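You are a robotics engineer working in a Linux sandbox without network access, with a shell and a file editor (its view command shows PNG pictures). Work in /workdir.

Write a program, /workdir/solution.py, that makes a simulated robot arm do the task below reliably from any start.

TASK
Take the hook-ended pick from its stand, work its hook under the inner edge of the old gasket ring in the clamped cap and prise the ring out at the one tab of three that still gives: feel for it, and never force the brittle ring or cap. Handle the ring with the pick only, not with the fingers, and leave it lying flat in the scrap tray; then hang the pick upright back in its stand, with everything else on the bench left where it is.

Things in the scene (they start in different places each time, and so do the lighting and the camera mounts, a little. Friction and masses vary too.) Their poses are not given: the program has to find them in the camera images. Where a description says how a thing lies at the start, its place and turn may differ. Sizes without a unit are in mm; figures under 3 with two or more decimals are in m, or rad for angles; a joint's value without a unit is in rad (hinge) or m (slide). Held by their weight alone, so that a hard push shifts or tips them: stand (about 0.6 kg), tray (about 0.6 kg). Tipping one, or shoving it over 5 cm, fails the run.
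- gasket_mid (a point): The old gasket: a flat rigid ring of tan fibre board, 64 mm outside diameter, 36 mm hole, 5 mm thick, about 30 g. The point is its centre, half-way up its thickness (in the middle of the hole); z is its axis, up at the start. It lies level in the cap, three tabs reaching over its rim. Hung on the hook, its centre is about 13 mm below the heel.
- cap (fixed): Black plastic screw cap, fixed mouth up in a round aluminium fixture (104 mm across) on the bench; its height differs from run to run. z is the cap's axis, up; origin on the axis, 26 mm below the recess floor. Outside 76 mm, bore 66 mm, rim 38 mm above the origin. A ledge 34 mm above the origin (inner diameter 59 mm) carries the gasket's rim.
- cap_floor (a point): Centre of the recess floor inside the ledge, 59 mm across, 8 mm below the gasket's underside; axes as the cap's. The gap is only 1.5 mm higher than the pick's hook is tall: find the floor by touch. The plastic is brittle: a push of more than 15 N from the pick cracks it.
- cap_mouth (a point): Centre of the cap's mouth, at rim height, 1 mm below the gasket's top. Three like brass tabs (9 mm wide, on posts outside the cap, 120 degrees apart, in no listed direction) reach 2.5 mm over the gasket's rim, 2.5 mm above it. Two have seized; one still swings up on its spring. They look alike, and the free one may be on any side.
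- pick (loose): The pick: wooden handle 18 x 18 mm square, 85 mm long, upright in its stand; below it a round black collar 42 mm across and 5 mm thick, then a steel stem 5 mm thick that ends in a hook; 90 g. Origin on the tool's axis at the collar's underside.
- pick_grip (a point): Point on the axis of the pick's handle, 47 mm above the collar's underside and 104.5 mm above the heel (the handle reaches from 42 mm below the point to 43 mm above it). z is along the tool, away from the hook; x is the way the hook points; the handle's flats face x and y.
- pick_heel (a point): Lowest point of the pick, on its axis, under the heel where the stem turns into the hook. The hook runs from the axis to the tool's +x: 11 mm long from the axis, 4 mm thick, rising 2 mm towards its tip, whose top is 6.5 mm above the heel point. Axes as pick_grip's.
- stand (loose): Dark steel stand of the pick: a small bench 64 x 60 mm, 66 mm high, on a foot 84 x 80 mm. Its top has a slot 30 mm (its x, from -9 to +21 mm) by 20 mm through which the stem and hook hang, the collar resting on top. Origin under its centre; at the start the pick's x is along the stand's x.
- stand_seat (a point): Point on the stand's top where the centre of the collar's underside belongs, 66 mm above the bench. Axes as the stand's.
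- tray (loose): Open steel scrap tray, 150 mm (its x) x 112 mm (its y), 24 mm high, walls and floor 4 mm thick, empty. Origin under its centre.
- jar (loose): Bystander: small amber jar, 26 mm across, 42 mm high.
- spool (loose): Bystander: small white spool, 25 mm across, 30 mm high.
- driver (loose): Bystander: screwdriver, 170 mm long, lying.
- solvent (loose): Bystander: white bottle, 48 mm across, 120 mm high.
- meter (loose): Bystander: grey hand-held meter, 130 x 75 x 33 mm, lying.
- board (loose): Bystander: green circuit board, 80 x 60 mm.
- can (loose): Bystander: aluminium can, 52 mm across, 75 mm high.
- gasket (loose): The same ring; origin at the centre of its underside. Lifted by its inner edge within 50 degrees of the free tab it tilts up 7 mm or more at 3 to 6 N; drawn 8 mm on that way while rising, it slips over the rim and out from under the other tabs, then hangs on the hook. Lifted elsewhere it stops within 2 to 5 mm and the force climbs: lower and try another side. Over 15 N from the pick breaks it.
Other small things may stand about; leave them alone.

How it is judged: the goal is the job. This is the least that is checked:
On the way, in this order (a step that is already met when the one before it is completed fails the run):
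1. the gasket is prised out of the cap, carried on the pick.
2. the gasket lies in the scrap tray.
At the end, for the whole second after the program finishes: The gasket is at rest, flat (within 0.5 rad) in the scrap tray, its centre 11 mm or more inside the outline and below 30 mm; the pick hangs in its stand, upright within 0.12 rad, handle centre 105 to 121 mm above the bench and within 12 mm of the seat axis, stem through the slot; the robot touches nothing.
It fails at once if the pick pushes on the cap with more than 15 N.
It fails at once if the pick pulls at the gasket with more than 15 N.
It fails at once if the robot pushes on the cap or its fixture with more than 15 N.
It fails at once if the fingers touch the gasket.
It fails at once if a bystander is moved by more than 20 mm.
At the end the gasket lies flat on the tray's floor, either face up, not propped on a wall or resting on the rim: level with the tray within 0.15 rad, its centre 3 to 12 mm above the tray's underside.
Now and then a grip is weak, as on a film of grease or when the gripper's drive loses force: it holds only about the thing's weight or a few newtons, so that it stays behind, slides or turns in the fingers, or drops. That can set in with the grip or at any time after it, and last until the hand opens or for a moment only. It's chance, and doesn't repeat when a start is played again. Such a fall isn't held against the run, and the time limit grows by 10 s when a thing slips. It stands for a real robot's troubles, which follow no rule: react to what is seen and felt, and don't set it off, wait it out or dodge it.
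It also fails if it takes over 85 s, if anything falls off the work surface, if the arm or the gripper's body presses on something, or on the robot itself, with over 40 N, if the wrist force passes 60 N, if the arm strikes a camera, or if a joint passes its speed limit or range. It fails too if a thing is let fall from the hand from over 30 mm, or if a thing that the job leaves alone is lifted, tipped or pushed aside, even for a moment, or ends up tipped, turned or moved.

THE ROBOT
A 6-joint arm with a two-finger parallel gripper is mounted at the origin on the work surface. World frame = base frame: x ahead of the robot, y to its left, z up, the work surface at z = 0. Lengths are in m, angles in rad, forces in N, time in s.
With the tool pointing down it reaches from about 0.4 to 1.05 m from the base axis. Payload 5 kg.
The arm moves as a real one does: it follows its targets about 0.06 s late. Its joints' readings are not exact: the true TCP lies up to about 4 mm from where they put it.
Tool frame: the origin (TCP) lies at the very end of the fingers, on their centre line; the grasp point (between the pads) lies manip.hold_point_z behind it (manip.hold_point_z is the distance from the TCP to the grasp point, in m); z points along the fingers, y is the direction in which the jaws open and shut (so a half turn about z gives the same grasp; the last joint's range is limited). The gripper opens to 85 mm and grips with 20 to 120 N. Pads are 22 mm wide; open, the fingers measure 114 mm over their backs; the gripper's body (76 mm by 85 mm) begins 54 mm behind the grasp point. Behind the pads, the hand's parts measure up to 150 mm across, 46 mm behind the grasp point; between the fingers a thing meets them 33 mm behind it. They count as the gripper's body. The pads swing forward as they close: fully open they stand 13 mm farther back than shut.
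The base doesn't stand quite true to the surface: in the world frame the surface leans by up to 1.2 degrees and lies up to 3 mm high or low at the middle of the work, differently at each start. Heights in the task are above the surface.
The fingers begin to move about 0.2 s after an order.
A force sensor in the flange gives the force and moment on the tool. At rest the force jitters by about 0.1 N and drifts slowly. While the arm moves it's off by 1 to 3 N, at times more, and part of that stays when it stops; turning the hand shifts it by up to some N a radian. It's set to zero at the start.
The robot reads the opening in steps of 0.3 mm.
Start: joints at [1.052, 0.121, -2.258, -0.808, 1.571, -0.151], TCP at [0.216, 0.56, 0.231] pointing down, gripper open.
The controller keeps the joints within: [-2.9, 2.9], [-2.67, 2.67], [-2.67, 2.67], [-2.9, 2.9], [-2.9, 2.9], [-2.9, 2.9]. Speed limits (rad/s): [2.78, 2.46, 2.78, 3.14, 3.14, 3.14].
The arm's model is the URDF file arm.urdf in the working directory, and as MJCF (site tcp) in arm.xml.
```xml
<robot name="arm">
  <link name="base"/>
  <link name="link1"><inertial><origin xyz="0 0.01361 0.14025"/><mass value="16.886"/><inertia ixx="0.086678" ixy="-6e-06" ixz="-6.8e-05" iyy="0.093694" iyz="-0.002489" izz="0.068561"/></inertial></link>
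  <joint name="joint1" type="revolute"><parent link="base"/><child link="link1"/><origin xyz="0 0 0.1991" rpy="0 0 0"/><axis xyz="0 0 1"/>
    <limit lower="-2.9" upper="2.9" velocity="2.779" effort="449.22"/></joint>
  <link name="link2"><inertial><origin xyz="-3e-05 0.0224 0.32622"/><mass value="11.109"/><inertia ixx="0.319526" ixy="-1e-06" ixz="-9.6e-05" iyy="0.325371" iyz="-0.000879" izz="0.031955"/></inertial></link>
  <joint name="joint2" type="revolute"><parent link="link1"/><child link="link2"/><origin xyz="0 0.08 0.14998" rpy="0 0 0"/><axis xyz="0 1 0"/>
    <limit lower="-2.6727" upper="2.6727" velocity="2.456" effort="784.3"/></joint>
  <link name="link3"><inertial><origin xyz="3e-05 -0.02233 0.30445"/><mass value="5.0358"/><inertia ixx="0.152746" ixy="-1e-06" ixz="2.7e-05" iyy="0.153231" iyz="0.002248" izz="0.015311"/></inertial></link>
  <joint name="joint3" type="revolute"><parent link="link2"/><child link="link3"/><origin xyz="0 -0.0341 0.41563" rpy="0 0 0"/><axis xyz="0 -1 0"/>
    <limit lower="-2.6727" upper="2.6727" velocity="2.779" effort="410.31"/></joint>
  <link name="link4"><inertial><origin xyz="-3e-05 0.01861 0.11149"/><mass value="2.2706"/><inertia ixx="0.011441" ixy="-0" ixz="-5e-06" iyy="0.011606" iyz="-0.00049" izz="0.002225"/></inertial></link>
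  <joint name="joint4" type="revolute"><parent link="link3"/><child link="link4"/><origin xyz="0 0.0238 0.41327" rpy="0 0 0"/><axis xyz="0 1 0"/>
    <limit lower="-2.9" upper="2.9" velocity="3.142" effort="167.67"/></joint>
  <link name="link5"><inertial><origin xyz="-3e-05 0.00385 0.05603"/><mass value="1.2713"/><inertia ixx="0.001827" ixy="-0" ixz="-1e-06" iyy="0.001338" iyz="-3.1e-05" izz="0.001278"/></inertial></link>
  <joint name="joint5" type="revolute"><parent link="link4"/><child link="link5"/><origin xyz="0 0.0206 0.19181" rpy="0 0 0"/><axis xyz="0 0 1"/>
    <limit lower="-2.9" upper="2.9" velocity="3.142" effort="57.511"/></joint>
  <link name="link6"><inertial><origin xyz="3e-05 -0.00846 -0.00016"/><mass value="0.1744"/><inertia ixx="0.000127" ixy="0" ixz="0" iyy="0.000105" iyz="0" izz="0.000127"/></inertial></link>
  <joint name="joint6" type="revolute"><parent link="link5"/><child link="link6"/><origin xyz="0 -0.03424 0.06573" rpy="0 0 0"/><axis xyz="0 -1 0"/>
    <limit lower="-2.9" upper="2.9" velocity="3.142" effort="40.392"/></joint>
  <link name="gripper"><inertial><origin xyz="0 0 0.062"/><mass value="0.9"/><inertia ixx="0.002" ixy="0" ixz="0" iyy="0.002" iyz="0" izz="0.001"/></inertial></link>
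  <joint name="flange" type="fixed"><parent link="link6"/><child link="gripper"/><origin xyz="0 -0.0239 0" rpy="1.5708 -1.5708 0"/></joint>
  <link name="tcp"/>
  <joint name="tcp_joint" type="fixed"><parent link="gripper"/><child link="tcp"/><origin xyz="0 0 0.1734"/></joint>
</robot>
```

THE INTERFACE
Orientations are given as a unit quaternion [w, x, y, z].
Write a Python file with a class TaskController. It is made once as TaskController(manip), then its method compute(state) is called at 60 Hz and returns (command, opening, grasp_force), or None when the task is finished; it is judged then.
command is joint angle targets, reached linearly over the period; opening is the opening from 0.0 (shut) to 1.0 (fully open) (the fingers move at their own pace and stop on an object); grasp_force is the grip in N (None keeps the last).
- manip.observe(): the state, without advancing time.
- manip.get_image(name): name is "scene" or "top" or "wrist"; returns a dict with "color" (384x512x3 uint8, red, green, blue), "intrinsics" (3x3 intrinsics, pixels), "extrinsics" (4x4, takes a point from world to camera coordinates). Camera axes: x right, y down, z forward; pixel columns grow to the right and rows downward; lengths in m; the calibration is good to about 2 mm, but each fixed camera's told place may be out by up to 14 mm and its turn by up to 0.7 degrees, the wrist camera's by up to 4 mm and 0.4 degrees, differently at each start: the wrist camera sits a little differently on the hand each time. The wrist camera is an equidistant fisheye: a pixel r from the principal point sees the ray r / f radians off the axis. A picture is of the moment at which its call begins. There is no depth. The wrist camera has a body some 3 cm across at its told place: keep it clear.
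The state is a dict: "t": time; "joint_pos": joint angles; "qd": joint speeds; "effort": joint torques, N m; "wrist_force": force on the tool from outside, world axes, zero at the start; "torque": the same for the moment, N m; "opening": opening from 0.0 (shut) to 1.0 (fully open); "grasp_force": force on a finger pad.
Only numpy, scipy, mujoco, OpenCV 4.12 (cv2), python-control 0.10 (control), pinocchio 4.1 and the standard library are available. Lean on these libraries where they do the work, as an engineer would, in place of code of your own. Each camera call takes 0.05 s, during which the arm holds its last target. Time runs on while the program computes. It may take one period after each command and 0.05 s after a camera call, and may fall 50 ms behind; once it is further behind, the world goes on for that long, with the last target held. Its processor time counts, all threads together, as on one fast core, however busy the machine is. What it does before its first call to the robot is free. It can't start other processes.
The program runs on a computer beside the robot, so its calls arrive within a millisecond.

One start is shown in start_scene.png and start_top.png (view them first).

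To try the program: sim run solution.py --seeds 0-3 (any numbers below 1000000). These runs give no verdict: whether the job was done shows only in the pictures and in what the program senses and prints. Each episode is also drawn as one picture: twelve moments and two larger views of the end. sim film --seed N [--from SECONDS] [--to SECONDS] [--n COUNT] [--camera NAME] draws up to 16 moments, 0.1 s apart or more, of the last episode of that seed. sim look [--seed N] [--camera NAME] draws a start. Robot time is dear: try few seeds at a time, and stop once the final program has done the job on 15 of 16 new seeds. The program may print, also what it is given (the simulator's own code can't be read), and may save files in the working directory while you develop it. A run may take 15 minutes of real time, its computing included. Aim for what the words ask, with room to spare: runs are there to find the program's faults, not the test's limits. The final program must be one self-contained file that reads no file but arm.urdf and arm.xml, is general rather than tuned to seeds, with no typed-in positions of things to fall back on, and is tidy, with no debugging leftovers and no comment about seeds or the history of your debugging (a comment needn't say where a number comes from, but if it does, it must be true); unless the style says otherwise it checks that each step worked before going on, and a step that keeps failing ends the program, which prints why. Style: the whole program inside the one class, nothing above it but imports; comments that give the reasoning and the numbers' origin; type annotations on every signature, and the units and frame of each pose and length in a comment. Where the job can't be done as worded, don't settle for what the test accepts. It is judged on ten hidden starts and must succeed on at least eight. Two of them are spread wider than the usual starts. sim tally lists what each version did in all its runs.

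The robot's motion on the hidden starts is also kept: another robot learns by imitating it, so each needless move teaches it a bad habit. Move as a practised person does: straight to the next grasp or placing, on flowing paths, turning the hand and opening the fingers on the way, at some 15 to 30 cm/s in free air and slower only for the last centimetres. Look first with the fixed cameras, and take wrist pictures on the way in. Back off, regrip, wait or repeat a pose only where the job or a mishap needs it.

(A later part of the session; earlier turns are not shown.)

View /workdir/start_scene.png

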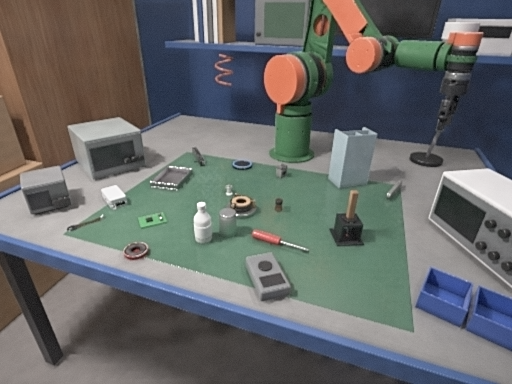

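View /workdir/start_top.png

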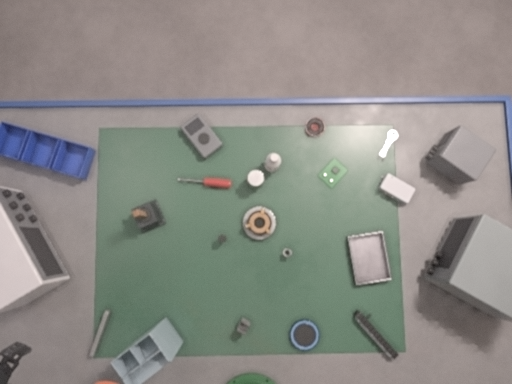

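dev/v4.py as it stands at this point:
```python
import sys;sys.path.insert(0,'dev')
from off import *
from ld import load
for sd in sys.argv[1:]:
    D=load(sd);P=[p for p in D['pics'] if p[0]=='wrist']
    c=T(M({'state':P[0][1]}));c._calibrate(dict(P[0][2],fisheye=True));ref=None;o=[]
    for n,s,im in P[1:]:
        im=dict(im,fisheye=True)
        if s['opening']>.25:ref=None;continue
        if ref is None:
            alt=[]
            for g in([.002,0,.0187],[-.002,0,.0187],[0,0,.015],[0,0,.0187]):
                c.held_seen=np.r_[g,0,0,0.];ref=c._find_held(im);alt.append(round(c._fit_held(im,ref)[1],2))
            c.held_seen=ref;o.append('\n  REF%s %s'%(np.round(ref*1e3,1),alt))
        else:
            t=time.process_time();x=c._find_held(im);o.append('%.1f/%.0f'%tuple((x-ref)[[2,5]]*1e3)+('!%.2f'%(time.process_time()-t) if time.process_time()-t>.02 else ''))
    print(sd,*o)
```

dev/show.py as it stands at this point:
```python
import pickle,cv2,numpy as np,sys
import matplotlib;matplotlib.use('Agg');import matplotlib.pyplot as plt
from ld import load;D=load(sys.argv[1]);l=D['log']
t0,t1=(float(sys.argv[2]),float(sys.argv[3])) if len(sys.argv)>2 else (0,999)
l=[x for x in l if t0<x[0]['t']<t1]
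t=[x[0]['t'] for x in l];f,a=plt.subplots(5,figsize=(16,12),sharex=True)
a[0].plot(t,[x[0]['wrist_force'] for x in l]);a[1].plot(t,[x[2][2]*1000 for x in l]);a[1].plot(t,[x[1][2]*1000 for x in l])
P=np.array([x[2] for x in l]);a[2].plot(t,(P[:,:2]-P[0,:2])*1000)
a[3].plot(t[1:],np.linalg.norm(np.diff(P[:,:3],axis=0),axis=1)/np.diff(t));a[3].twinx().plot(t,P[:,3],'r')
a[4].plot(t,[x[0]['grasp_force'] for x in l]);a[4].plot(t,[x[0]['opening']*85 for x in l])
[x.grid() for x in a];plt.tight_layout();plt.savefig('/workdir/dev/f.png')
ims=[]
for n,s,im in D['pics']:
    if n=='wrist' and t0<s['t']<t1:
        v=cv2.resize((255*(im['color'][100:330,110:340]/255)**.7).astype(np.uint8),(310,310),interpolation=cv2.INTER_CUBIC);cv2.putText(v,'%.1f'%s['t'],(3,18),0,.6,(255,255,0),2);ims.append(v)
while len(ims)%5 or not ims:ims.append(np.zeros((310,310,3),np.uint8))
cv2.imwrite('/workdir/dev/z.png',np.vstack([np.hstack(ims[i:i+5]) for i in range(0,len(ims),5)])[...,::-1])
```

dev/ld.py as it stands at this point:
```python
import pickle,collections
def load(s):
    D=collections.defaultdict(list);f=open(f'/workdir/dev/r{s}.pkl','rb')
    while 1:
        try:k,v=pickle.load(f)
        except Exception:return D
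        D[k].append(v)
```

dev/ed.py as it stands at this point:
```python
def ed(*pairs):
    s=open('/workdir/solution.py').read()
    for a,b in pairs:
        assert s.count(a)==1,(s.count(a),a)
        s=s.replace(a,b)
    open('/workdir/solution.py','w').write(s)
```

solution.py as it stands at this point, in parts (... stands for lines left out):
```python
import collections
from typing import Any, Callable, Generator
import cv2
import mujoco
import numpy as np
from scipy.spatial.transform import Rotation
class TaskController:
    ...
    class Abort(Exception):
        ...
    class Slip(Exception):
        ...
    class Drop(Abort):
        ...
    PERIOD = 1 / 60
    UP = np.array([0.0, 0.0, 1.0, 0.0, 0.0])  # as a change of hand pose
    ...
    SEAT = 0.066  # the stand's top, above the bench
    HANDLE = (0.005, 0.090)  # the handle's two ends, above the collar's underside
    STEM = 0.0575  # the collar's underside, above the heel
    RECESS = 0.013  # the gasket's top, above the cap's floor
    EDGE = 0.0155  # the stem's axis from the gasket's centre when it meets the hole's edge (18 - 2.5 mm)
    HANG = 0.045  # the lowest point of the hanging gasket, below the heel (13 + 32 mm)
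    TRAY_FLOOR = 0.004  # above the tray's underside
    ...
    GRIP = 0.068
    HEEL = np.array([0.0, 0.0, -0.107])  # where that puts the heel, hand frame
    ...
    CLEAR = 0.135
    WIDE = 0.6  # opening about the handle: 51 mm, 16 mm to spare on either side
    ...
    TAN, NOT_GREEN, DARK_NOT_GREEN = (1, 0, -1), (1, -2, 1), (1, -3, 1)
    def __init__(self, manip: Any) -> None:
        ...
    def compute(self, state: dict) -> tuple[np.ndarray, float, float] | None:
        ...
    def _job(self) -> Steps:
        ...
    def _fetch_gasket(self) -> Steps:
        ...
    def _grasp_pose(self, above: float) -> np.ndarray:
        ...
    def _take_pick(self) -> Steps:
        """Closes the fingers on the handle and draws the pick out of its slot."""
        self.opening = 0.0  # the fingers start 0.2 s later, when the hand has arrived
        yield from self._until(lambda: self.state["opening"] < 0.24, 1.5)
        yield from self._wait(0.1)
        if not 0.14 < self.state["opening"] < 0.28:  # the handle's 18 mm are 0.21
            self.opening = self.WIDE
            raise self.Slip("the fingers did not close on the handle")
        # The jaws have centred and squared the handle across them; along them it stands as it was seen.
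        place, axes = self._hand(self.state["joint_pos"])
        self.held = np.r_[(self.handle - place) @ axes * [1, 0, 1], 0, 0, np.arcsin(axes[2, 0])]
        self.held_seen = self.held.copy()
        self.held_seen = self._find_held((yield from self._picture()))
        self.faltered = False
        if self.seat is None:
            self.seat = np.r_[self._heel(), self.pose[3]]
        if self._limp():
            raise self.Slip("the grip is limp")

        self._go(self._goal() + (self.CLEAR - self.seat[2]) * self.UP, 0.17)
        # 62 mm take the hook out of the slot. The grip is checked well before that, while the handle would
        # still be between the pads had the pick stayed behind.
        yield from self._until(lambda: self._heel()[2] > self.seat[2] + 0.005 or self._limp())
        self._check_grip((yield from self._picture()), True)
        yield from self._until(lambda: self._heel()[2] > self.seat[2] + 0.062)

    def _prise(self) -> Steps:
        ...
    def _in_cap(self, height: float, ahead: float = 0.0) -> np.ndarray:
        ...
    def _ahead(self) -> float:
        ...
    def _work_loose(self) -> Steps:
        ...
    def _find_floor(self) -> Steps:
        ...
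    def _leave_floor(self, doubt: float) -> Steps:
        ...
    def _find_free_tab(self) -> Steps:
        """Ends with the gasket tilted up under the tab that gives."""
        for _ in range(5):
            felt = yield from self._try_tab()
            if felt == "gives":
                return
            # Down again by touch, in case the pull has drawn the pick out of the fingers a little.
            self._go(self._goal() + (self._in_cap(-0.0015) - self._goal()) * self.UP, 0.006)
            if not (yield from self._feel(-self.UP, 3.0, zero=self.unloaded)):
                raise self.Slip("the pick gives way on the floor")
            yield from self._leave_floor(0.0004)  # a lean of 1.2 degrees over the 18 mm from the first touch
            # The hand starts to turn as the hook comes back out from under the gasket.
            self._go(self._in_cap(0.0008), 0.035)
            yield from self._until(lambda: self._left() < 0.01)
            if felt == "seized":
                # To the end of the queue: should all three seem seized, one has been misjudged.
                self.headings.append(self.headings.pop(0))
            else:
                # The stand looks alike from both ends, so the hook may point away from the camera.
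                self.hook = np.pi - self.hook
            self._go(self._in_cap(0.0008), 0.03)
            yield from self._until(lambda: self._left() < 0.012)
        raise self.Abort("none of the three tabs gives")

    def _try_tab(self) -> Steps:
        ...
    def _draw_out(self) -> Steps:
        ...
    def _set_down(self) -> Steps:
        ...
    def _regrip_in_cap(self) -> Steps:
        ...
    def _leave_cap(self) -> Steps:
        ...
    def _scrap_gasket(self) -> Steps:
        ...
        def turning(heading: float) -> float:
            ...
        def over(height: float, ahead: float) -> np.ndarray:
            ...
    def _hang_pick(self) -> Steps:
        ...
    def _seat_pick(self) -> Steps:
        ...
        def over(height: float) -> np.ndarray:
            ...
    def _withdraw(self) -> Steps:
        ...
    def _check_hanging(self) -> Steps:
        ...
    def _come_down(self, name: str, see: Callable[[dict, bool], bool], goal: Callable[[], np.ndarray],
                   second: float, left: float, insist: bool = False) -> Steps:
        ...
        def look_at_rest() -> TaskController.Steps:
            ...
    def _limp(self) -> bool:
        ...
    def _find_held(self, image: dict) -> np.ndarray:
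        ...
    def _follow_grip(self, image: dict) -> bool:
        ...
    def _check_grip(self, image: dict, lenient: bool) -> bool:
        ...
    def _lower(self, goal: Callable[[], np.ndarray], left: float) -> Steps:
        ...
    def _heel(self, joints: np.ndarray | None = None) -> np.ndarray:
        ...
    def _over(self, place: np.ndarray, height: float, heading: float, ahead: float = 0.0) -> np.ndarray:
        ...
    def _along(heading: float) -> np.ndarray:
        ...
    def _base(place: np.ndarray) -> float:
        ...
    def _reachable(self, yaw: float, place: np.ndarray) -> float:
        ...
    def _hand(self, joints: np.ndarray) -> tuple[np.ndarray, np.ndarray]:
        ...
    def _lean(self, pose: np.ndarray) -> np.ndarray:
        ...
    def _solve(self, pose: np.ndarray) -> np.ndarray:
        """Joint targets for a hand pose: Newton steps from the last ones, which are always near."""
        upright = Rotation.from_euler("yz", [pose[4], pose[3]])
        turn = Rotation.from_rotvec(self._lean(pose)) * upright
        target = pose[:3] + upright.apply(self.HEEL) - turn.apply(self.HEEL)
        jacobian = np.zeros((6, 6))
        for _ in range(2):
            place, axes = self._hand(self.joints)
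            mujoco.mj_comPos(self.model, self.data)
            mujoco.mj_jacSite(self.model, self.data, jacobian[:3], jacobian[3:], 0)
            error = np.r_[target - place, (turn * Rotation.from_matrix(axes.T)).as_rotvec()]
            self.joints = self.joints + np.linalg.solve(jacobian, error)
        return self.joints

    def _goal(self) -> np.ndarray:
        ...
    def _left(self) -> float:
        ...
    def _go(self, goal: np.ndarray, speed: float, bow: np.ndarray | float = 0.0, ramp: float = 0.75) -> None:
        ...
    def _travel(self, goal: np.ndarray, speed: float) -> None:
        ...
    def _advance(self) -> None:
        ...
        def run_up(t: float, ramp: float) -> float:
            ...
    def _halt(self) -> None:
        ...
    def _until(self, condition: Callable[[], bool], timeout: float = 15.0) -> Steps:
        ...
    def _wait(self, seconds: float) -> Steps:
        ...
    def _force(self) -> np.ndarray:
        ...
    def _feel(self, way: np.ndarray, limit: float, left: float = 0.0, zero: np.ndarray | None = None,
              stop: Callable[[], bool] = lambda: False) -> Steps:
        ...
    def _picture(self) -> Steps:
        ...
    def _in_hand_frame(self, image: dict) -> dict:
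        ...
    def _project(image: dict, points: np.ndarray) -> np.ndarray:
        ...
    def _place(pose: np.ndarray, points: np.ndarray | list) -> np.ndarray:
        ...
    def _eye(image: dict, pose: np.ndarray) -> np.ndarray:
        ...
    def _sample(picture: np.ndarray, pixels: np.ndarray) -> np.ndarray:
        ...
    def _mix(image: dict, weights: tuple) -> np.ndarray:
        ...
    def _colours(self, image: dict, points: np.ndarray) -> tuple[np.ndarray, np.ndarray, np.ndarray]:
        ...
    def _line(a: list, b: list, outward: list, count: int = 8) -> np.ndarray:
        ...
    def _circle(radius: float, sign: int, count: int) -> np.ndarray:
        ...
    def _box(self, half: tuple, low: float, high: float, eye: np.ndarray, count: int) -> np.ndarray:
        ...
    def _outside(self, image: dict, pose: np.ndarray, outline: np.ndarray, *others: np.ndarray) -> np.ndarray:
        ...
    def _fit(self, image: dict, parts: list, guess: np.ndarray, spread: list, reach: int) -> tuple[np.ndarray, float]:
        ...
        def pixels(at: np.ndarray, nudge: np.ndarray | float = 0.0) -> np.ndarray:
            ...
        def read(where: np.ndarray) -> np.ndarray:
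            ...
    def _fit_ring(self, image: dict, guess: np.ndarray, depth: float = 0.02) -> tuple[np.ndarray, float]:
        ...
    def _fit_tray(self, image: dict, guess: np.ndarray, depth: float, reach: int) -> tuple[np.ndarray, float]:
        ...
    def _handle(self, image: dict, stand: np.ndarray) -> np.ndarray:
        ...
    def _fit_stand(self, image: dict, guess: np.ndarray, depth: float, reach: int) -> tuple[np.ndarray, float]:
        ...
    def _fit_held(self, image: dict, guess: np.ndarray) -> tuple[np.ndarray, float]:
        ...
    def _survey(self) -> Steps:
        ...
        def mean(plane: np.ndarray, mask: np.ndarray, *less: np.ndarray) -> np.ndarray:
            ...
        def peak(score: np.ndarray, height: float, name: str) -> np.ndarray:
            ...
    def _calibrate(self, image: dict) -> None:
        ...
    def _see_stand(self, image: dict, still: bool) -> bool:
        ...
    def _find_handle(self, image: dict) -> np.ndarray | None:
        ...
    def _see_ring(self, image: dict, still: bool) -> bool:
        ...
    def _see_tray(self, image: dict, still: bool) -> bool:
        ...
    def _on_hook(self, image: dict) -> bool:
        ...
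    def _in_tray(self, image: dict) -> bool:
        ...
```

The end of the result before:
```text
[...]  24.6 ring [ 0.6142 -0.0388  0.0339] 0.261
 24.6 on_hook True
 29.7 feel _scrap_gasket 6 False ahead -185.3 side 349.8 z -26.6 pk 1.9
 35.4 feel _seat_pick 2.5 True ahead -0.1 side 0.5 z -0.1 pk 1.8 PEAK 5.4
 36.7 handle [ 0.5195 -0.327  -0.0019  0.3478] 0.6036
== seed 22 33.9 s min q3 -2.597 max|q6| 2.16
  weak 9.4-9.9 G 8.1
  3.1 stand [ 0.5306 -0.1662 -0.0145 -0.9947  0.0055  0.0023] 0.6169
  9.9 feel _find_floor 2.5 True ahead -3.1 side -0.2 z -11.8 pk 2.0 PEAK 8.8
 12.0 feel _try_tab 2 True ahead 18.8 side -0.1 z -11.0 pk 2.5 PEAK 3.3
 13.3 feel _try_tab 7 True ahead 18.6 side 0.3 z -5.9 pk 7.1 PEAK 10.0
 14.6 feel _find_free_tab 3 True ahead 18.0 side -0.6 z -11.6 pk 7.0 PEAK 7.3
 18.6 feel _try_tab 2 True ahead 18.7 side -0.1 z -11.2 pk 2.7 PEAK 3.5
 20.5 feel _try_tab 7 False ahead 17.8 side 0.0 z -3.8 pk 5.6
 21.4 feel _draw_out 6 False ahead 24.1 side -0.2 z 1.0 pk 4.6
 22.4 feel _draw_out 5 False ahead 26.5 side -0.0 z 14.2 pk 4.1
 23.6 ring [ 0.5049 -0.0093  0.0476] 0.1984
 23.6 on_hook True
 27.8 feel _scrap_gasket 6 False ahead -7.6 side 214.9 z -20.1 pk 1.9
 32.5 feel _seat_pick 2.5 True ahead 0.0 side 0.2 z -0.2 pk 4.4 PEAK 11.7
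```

```bash
cd /workdir; python dev/v4.py 19 20 21 22 | cut -c1-150; python dev/show.py 20; cd dev; python -c "
from ld import load
for s in (20,22):print('\n'.join(x for x in load(s)['say'] if 'feel' not in x and 'grip' not in x))"
```

View /workdir/dev/f.png

View /workdir/dev/z.png

```text
19 
  REF[-0.  -1.2 20.3 -0.   5.7 17.6] [0.79, 0.85, 0.81, 0.82] 0.1/2 0.1/2 0.2/3 0.3/1 -0.0/1 0.0/2 -0.0/-2 0.1/1 0.4/-0 0.1/2 -0.1/-0 0.0/1
20 
  REF[-0.  -0.8 17.2 -0.   5.  13.2] [0.83, 0.87, 0.84, 0.84] -0.1/1 -0.3/1 -0.3/3 -0.2/3 0.1/1 0.0/1 0.0/1 -0.2/1 -0.2/1 -0.2/2 -0.2/2 -0.0/1
21 
  REF[-0.  -0.2 19.1  0.   0.9 35.5] [0.87, 0.88, 0.88, 0.88] 0.1/1 0.3/2 -0.0/3 0.0/3 0.2/1 0.2/1 0.2/-1 0.0/3 0.1/2 0.1/2 0.0/1 0.0/-0
22 
  REF[-0.  -0.6 19.  -0.   3.3 30.5] [0.88, 0.89, 0.87, 0.88] -0.1/-1 -0.1/2 -0.1/7 0.5/-1 0.7/3 0.1/1 0.3/6 0.3/6 0.1/6 0.2/6 0.1/7 0.7/-2 0.2/5
  0.0 ring [ 0.4975 -0.0144  0.045 ] 0.58
  0.0 tray [ 0.5726 -0.3526  0.0002  0.0904] 0.7712
  2.0 stand [ 0.4468  0.1484 -0.0086 -0.5241 -0.002  -0.0066] 0.8432
  2.0 stand [ 0.4467  0.1482 -0.0089 -0.5229 -0.0029 -0.0068] 0.8717
  2.0 stand [ 0.4442  0.1489 -0.0128  1.0686  0.0023  0.0059] 0.7233
  2.0 handle [ 0.4462  0.1483 -0.0091 -0.5127] 0.8497
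  2.8 stand [ 0.4467  0.1484 -0.0087 -0.5329 -0.0001 -0.0057] 0.8468
  2.8 stand [ 0.4468  0.1485 -0.0083 -0.5321  0.0011 -0.0048] 0.8468
  2.8 handle [ 0.4461  0.1488 -0.0085 -0.5471] 0.8209
  6.1 ring [ 0.5012 -0.0031  0.033 ] 0.8432
  6.9 ring [ 0.5008 -0.0036  0.0327] 0.7612
 21.6 ring [ 0.5141 -0.0212  0.033 ] 0.2835
 21.6 on_hook True
 23.4 tray [ 0.5718 -0.3348 -0.0046  0.0942] 0.8713
 24.4 tray [ 0.572  -0.335  -0.007   0.0933] 0.8115
 27.1 ring [ 0.5767 -0.335  -0.0011] 0.8911
 32.8 handle [ 0.4479  0.1504 -0.0086 -0.5434] 0.8386
  0.0 ring [ 0.5068 -0.0302  0.045 ] 0.5911
  0.0 tray [ 0.5011  0.1839  0.0002 -0.0352] 0.892
  3.1 stand [ 0.5308 -0.1648 -0.0069  0.5478  0.0001  0.0063] 0.7921
  3.1 stand [ 0.5307 -0.1649 -0.0077  0.5465  0.0008  0.0052] 0.7868
  3.1 stand [ 0.5306 -0.1662 -0.0145 -0.9947  0.0055  0.0023] 0.6169
  3.1 handle [ 0.5306 -0.1652 -0.0079  0.5497] 0.6544
  3.8 stand [ 0.5301 -0.1643 -0.0068  0.5487  0.0038  0.0081] 0.8166
  3.8 stand [ 0.5301 -0.1643 -0.0062  0.549   0.005   0.0099] 0.8085
  3.8 handle [ 0.5296 -0.1642 -0.0065  0.5424] 0.6983
  6.8 ring [ 0.5099 -0.0257  0.0334] 0.827
  7.6 ring [ 0.5097 -0.0266  0.0315] 0.751
 23.6 ring [ 0.5049 -0.0093  0.0476] 0.1984
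 23.6 on_hook True
 25.0 tray [ 0.5041  0.1892 -0.0106 -0.0275] 0.8163
 25.9 tray [ 0.5037  0.1887 -0.0105 -0.022 ] 0.8454
 28.7 ring [ 0.5198  0.1891 -0.0042] 0.9748
 33.9 handle [ 0.5295 -0.1646 -0.0065  0.5437] 0.6562
```

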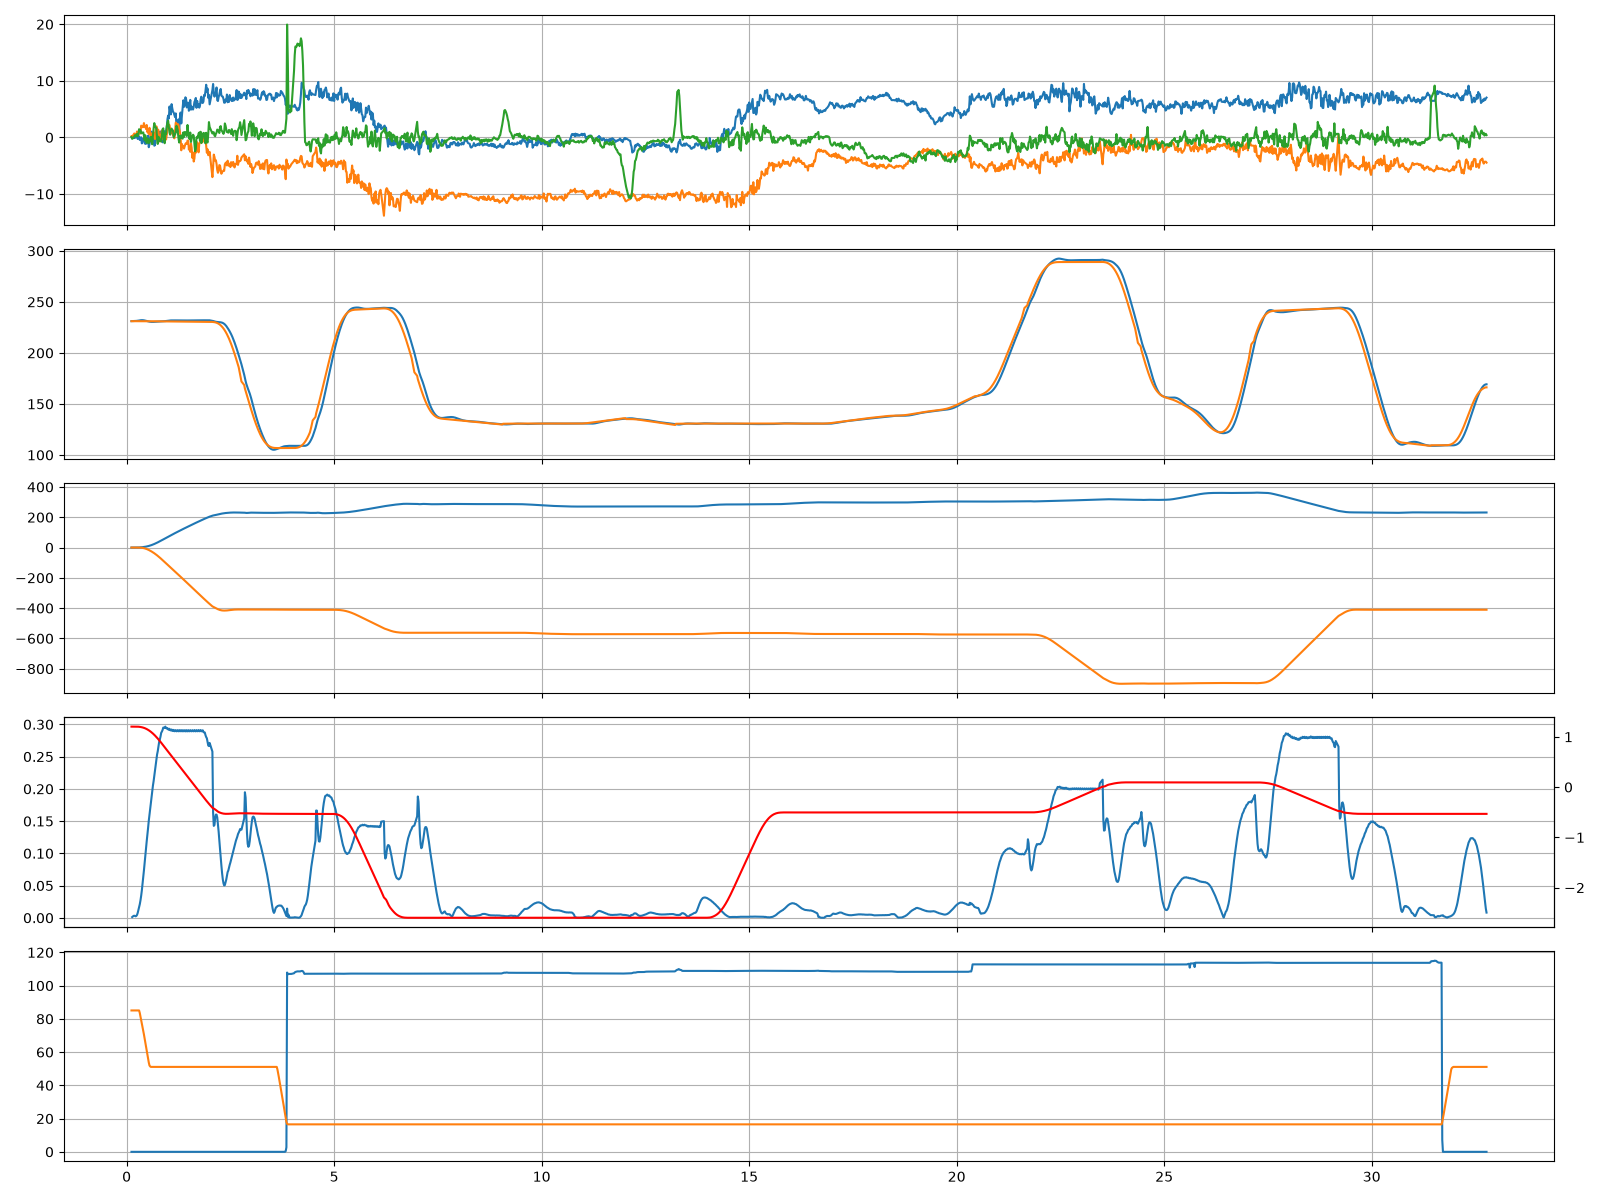

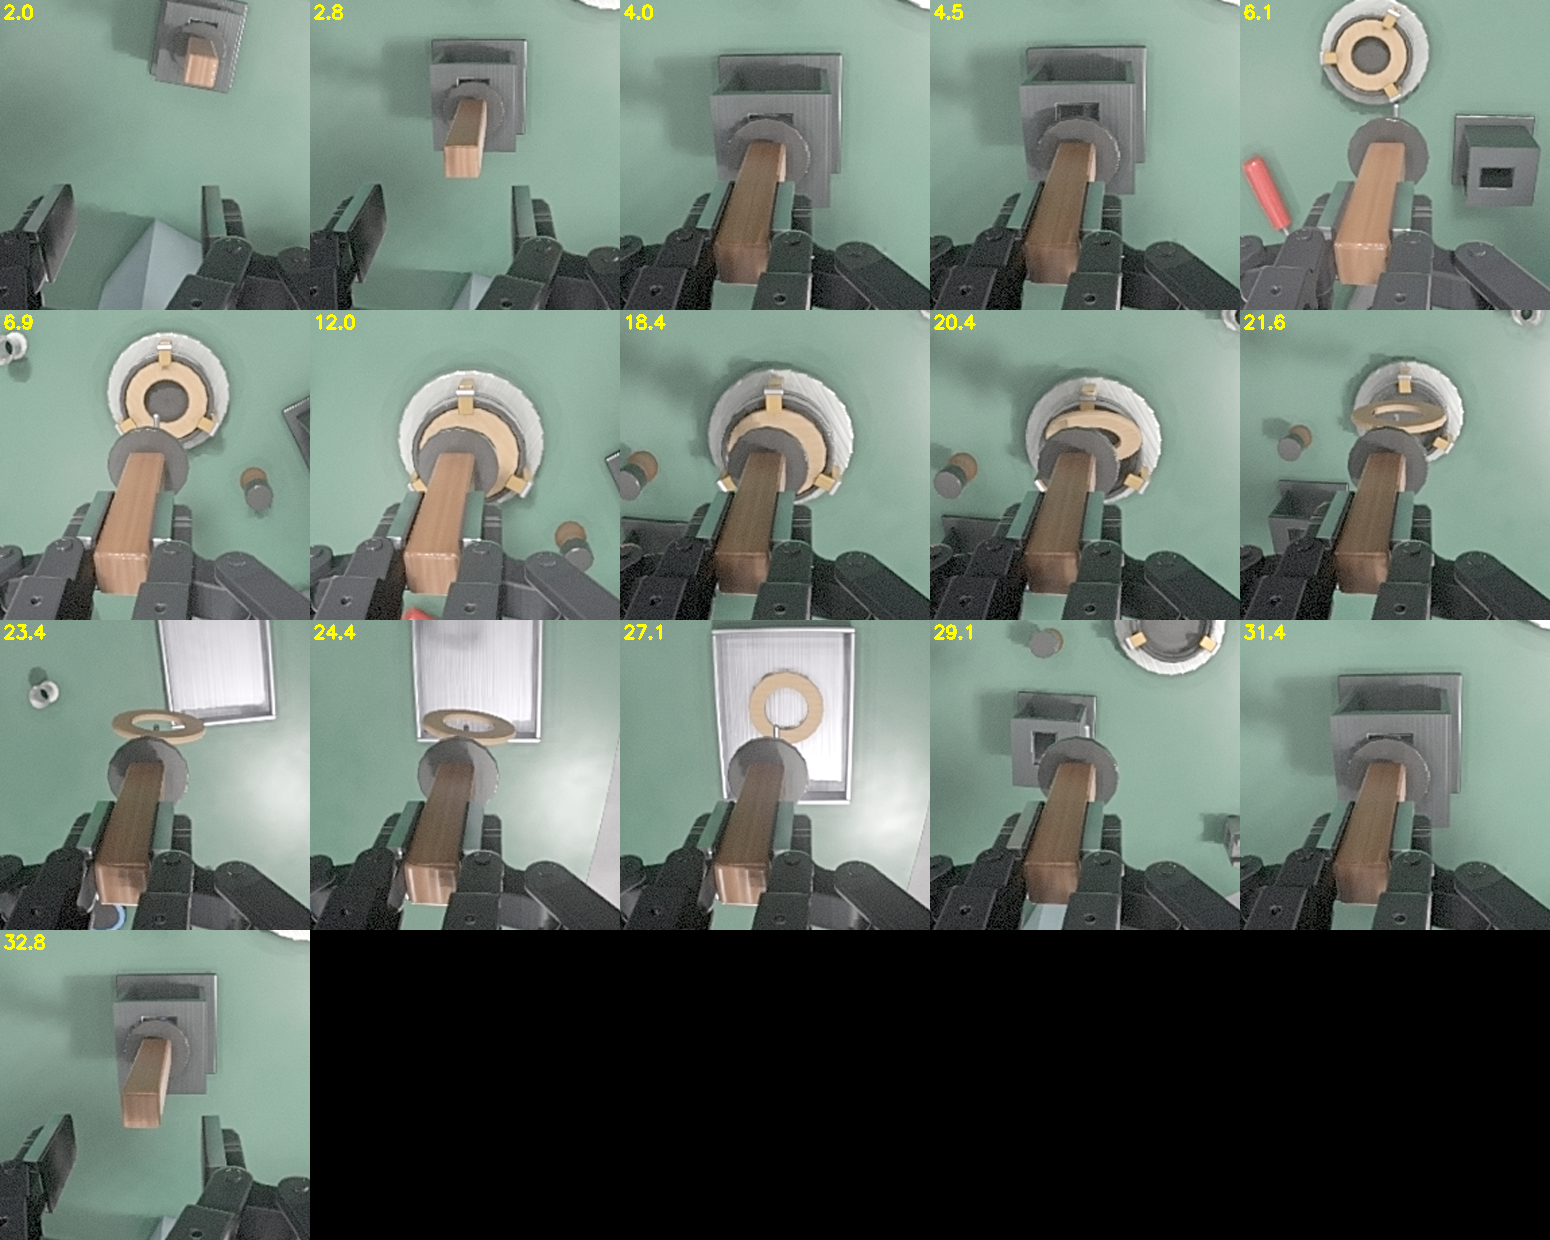

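```bash
cd /workdir; python - <<'E'
import sys;sys.path.insert(0,'dev')
from ed import ed
ed(('''        jacobian = np.zeros((6, 6))
        for _ in range(2):
            place, axes = self._hand(self.joints)
''','''        joints, jacobian = self.joints, np.zeros((6, 6))
        for _ in range(2):
            place, axes = self._hand(joints)
'''),
('''            self.joints = self.joints + np.linalg.solve(jacobian, error)
''','''            joints = joints + np.linalg.solve(jacobian, error)
        # Overlapping turns of the hand can add up; no joint is asked for more than 3/4 of its speed limit.
        most = 0.75 * np.array([2.78, 2.46, 2.78, 3.14, 3.14, 3.14]) * self.PERIOD
        self.joints = self.joints + np.clip(joints - self.joints, -most, most)
'''),
('self._in_cap(-0.0015) - self._goal()) * self.UP, 0.006)','self._in_cap(-0.0015) - self._goal()) * self.UP, 0.005)'),
('self._feel(-self.UP, 3.0, zero=self.unloaded)','self._feel(-self.UP, 2.7, zero=self.unloaded)'),
('''self.state["opening"] < 0.24, 1.5)
''','''self.state["opening"] < 0.24, 1.5)
        # Should the hand still be a little high, it stays there rather than press the collar on the stand.
        self.pose = self.pose + self.UP * max(self._hand(self.state["joint_pos"])[0][2] - self._hand(self.joints)[0][2], 0)
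'''))
E
mkdir -p dev/looks; time (for s in $(seq 100 179); do p=$(sim look --seed $s --camera top | awk '{print $2}'); mv $p dev/looks/$s.png; done); python -c "
import cv2;print(cv2.imread('dev/looks/100.png').shape)"
```

```text
(384, 512, 3)

real	3m13.890s
user	0m2.708s
sys	0m0.717s
```

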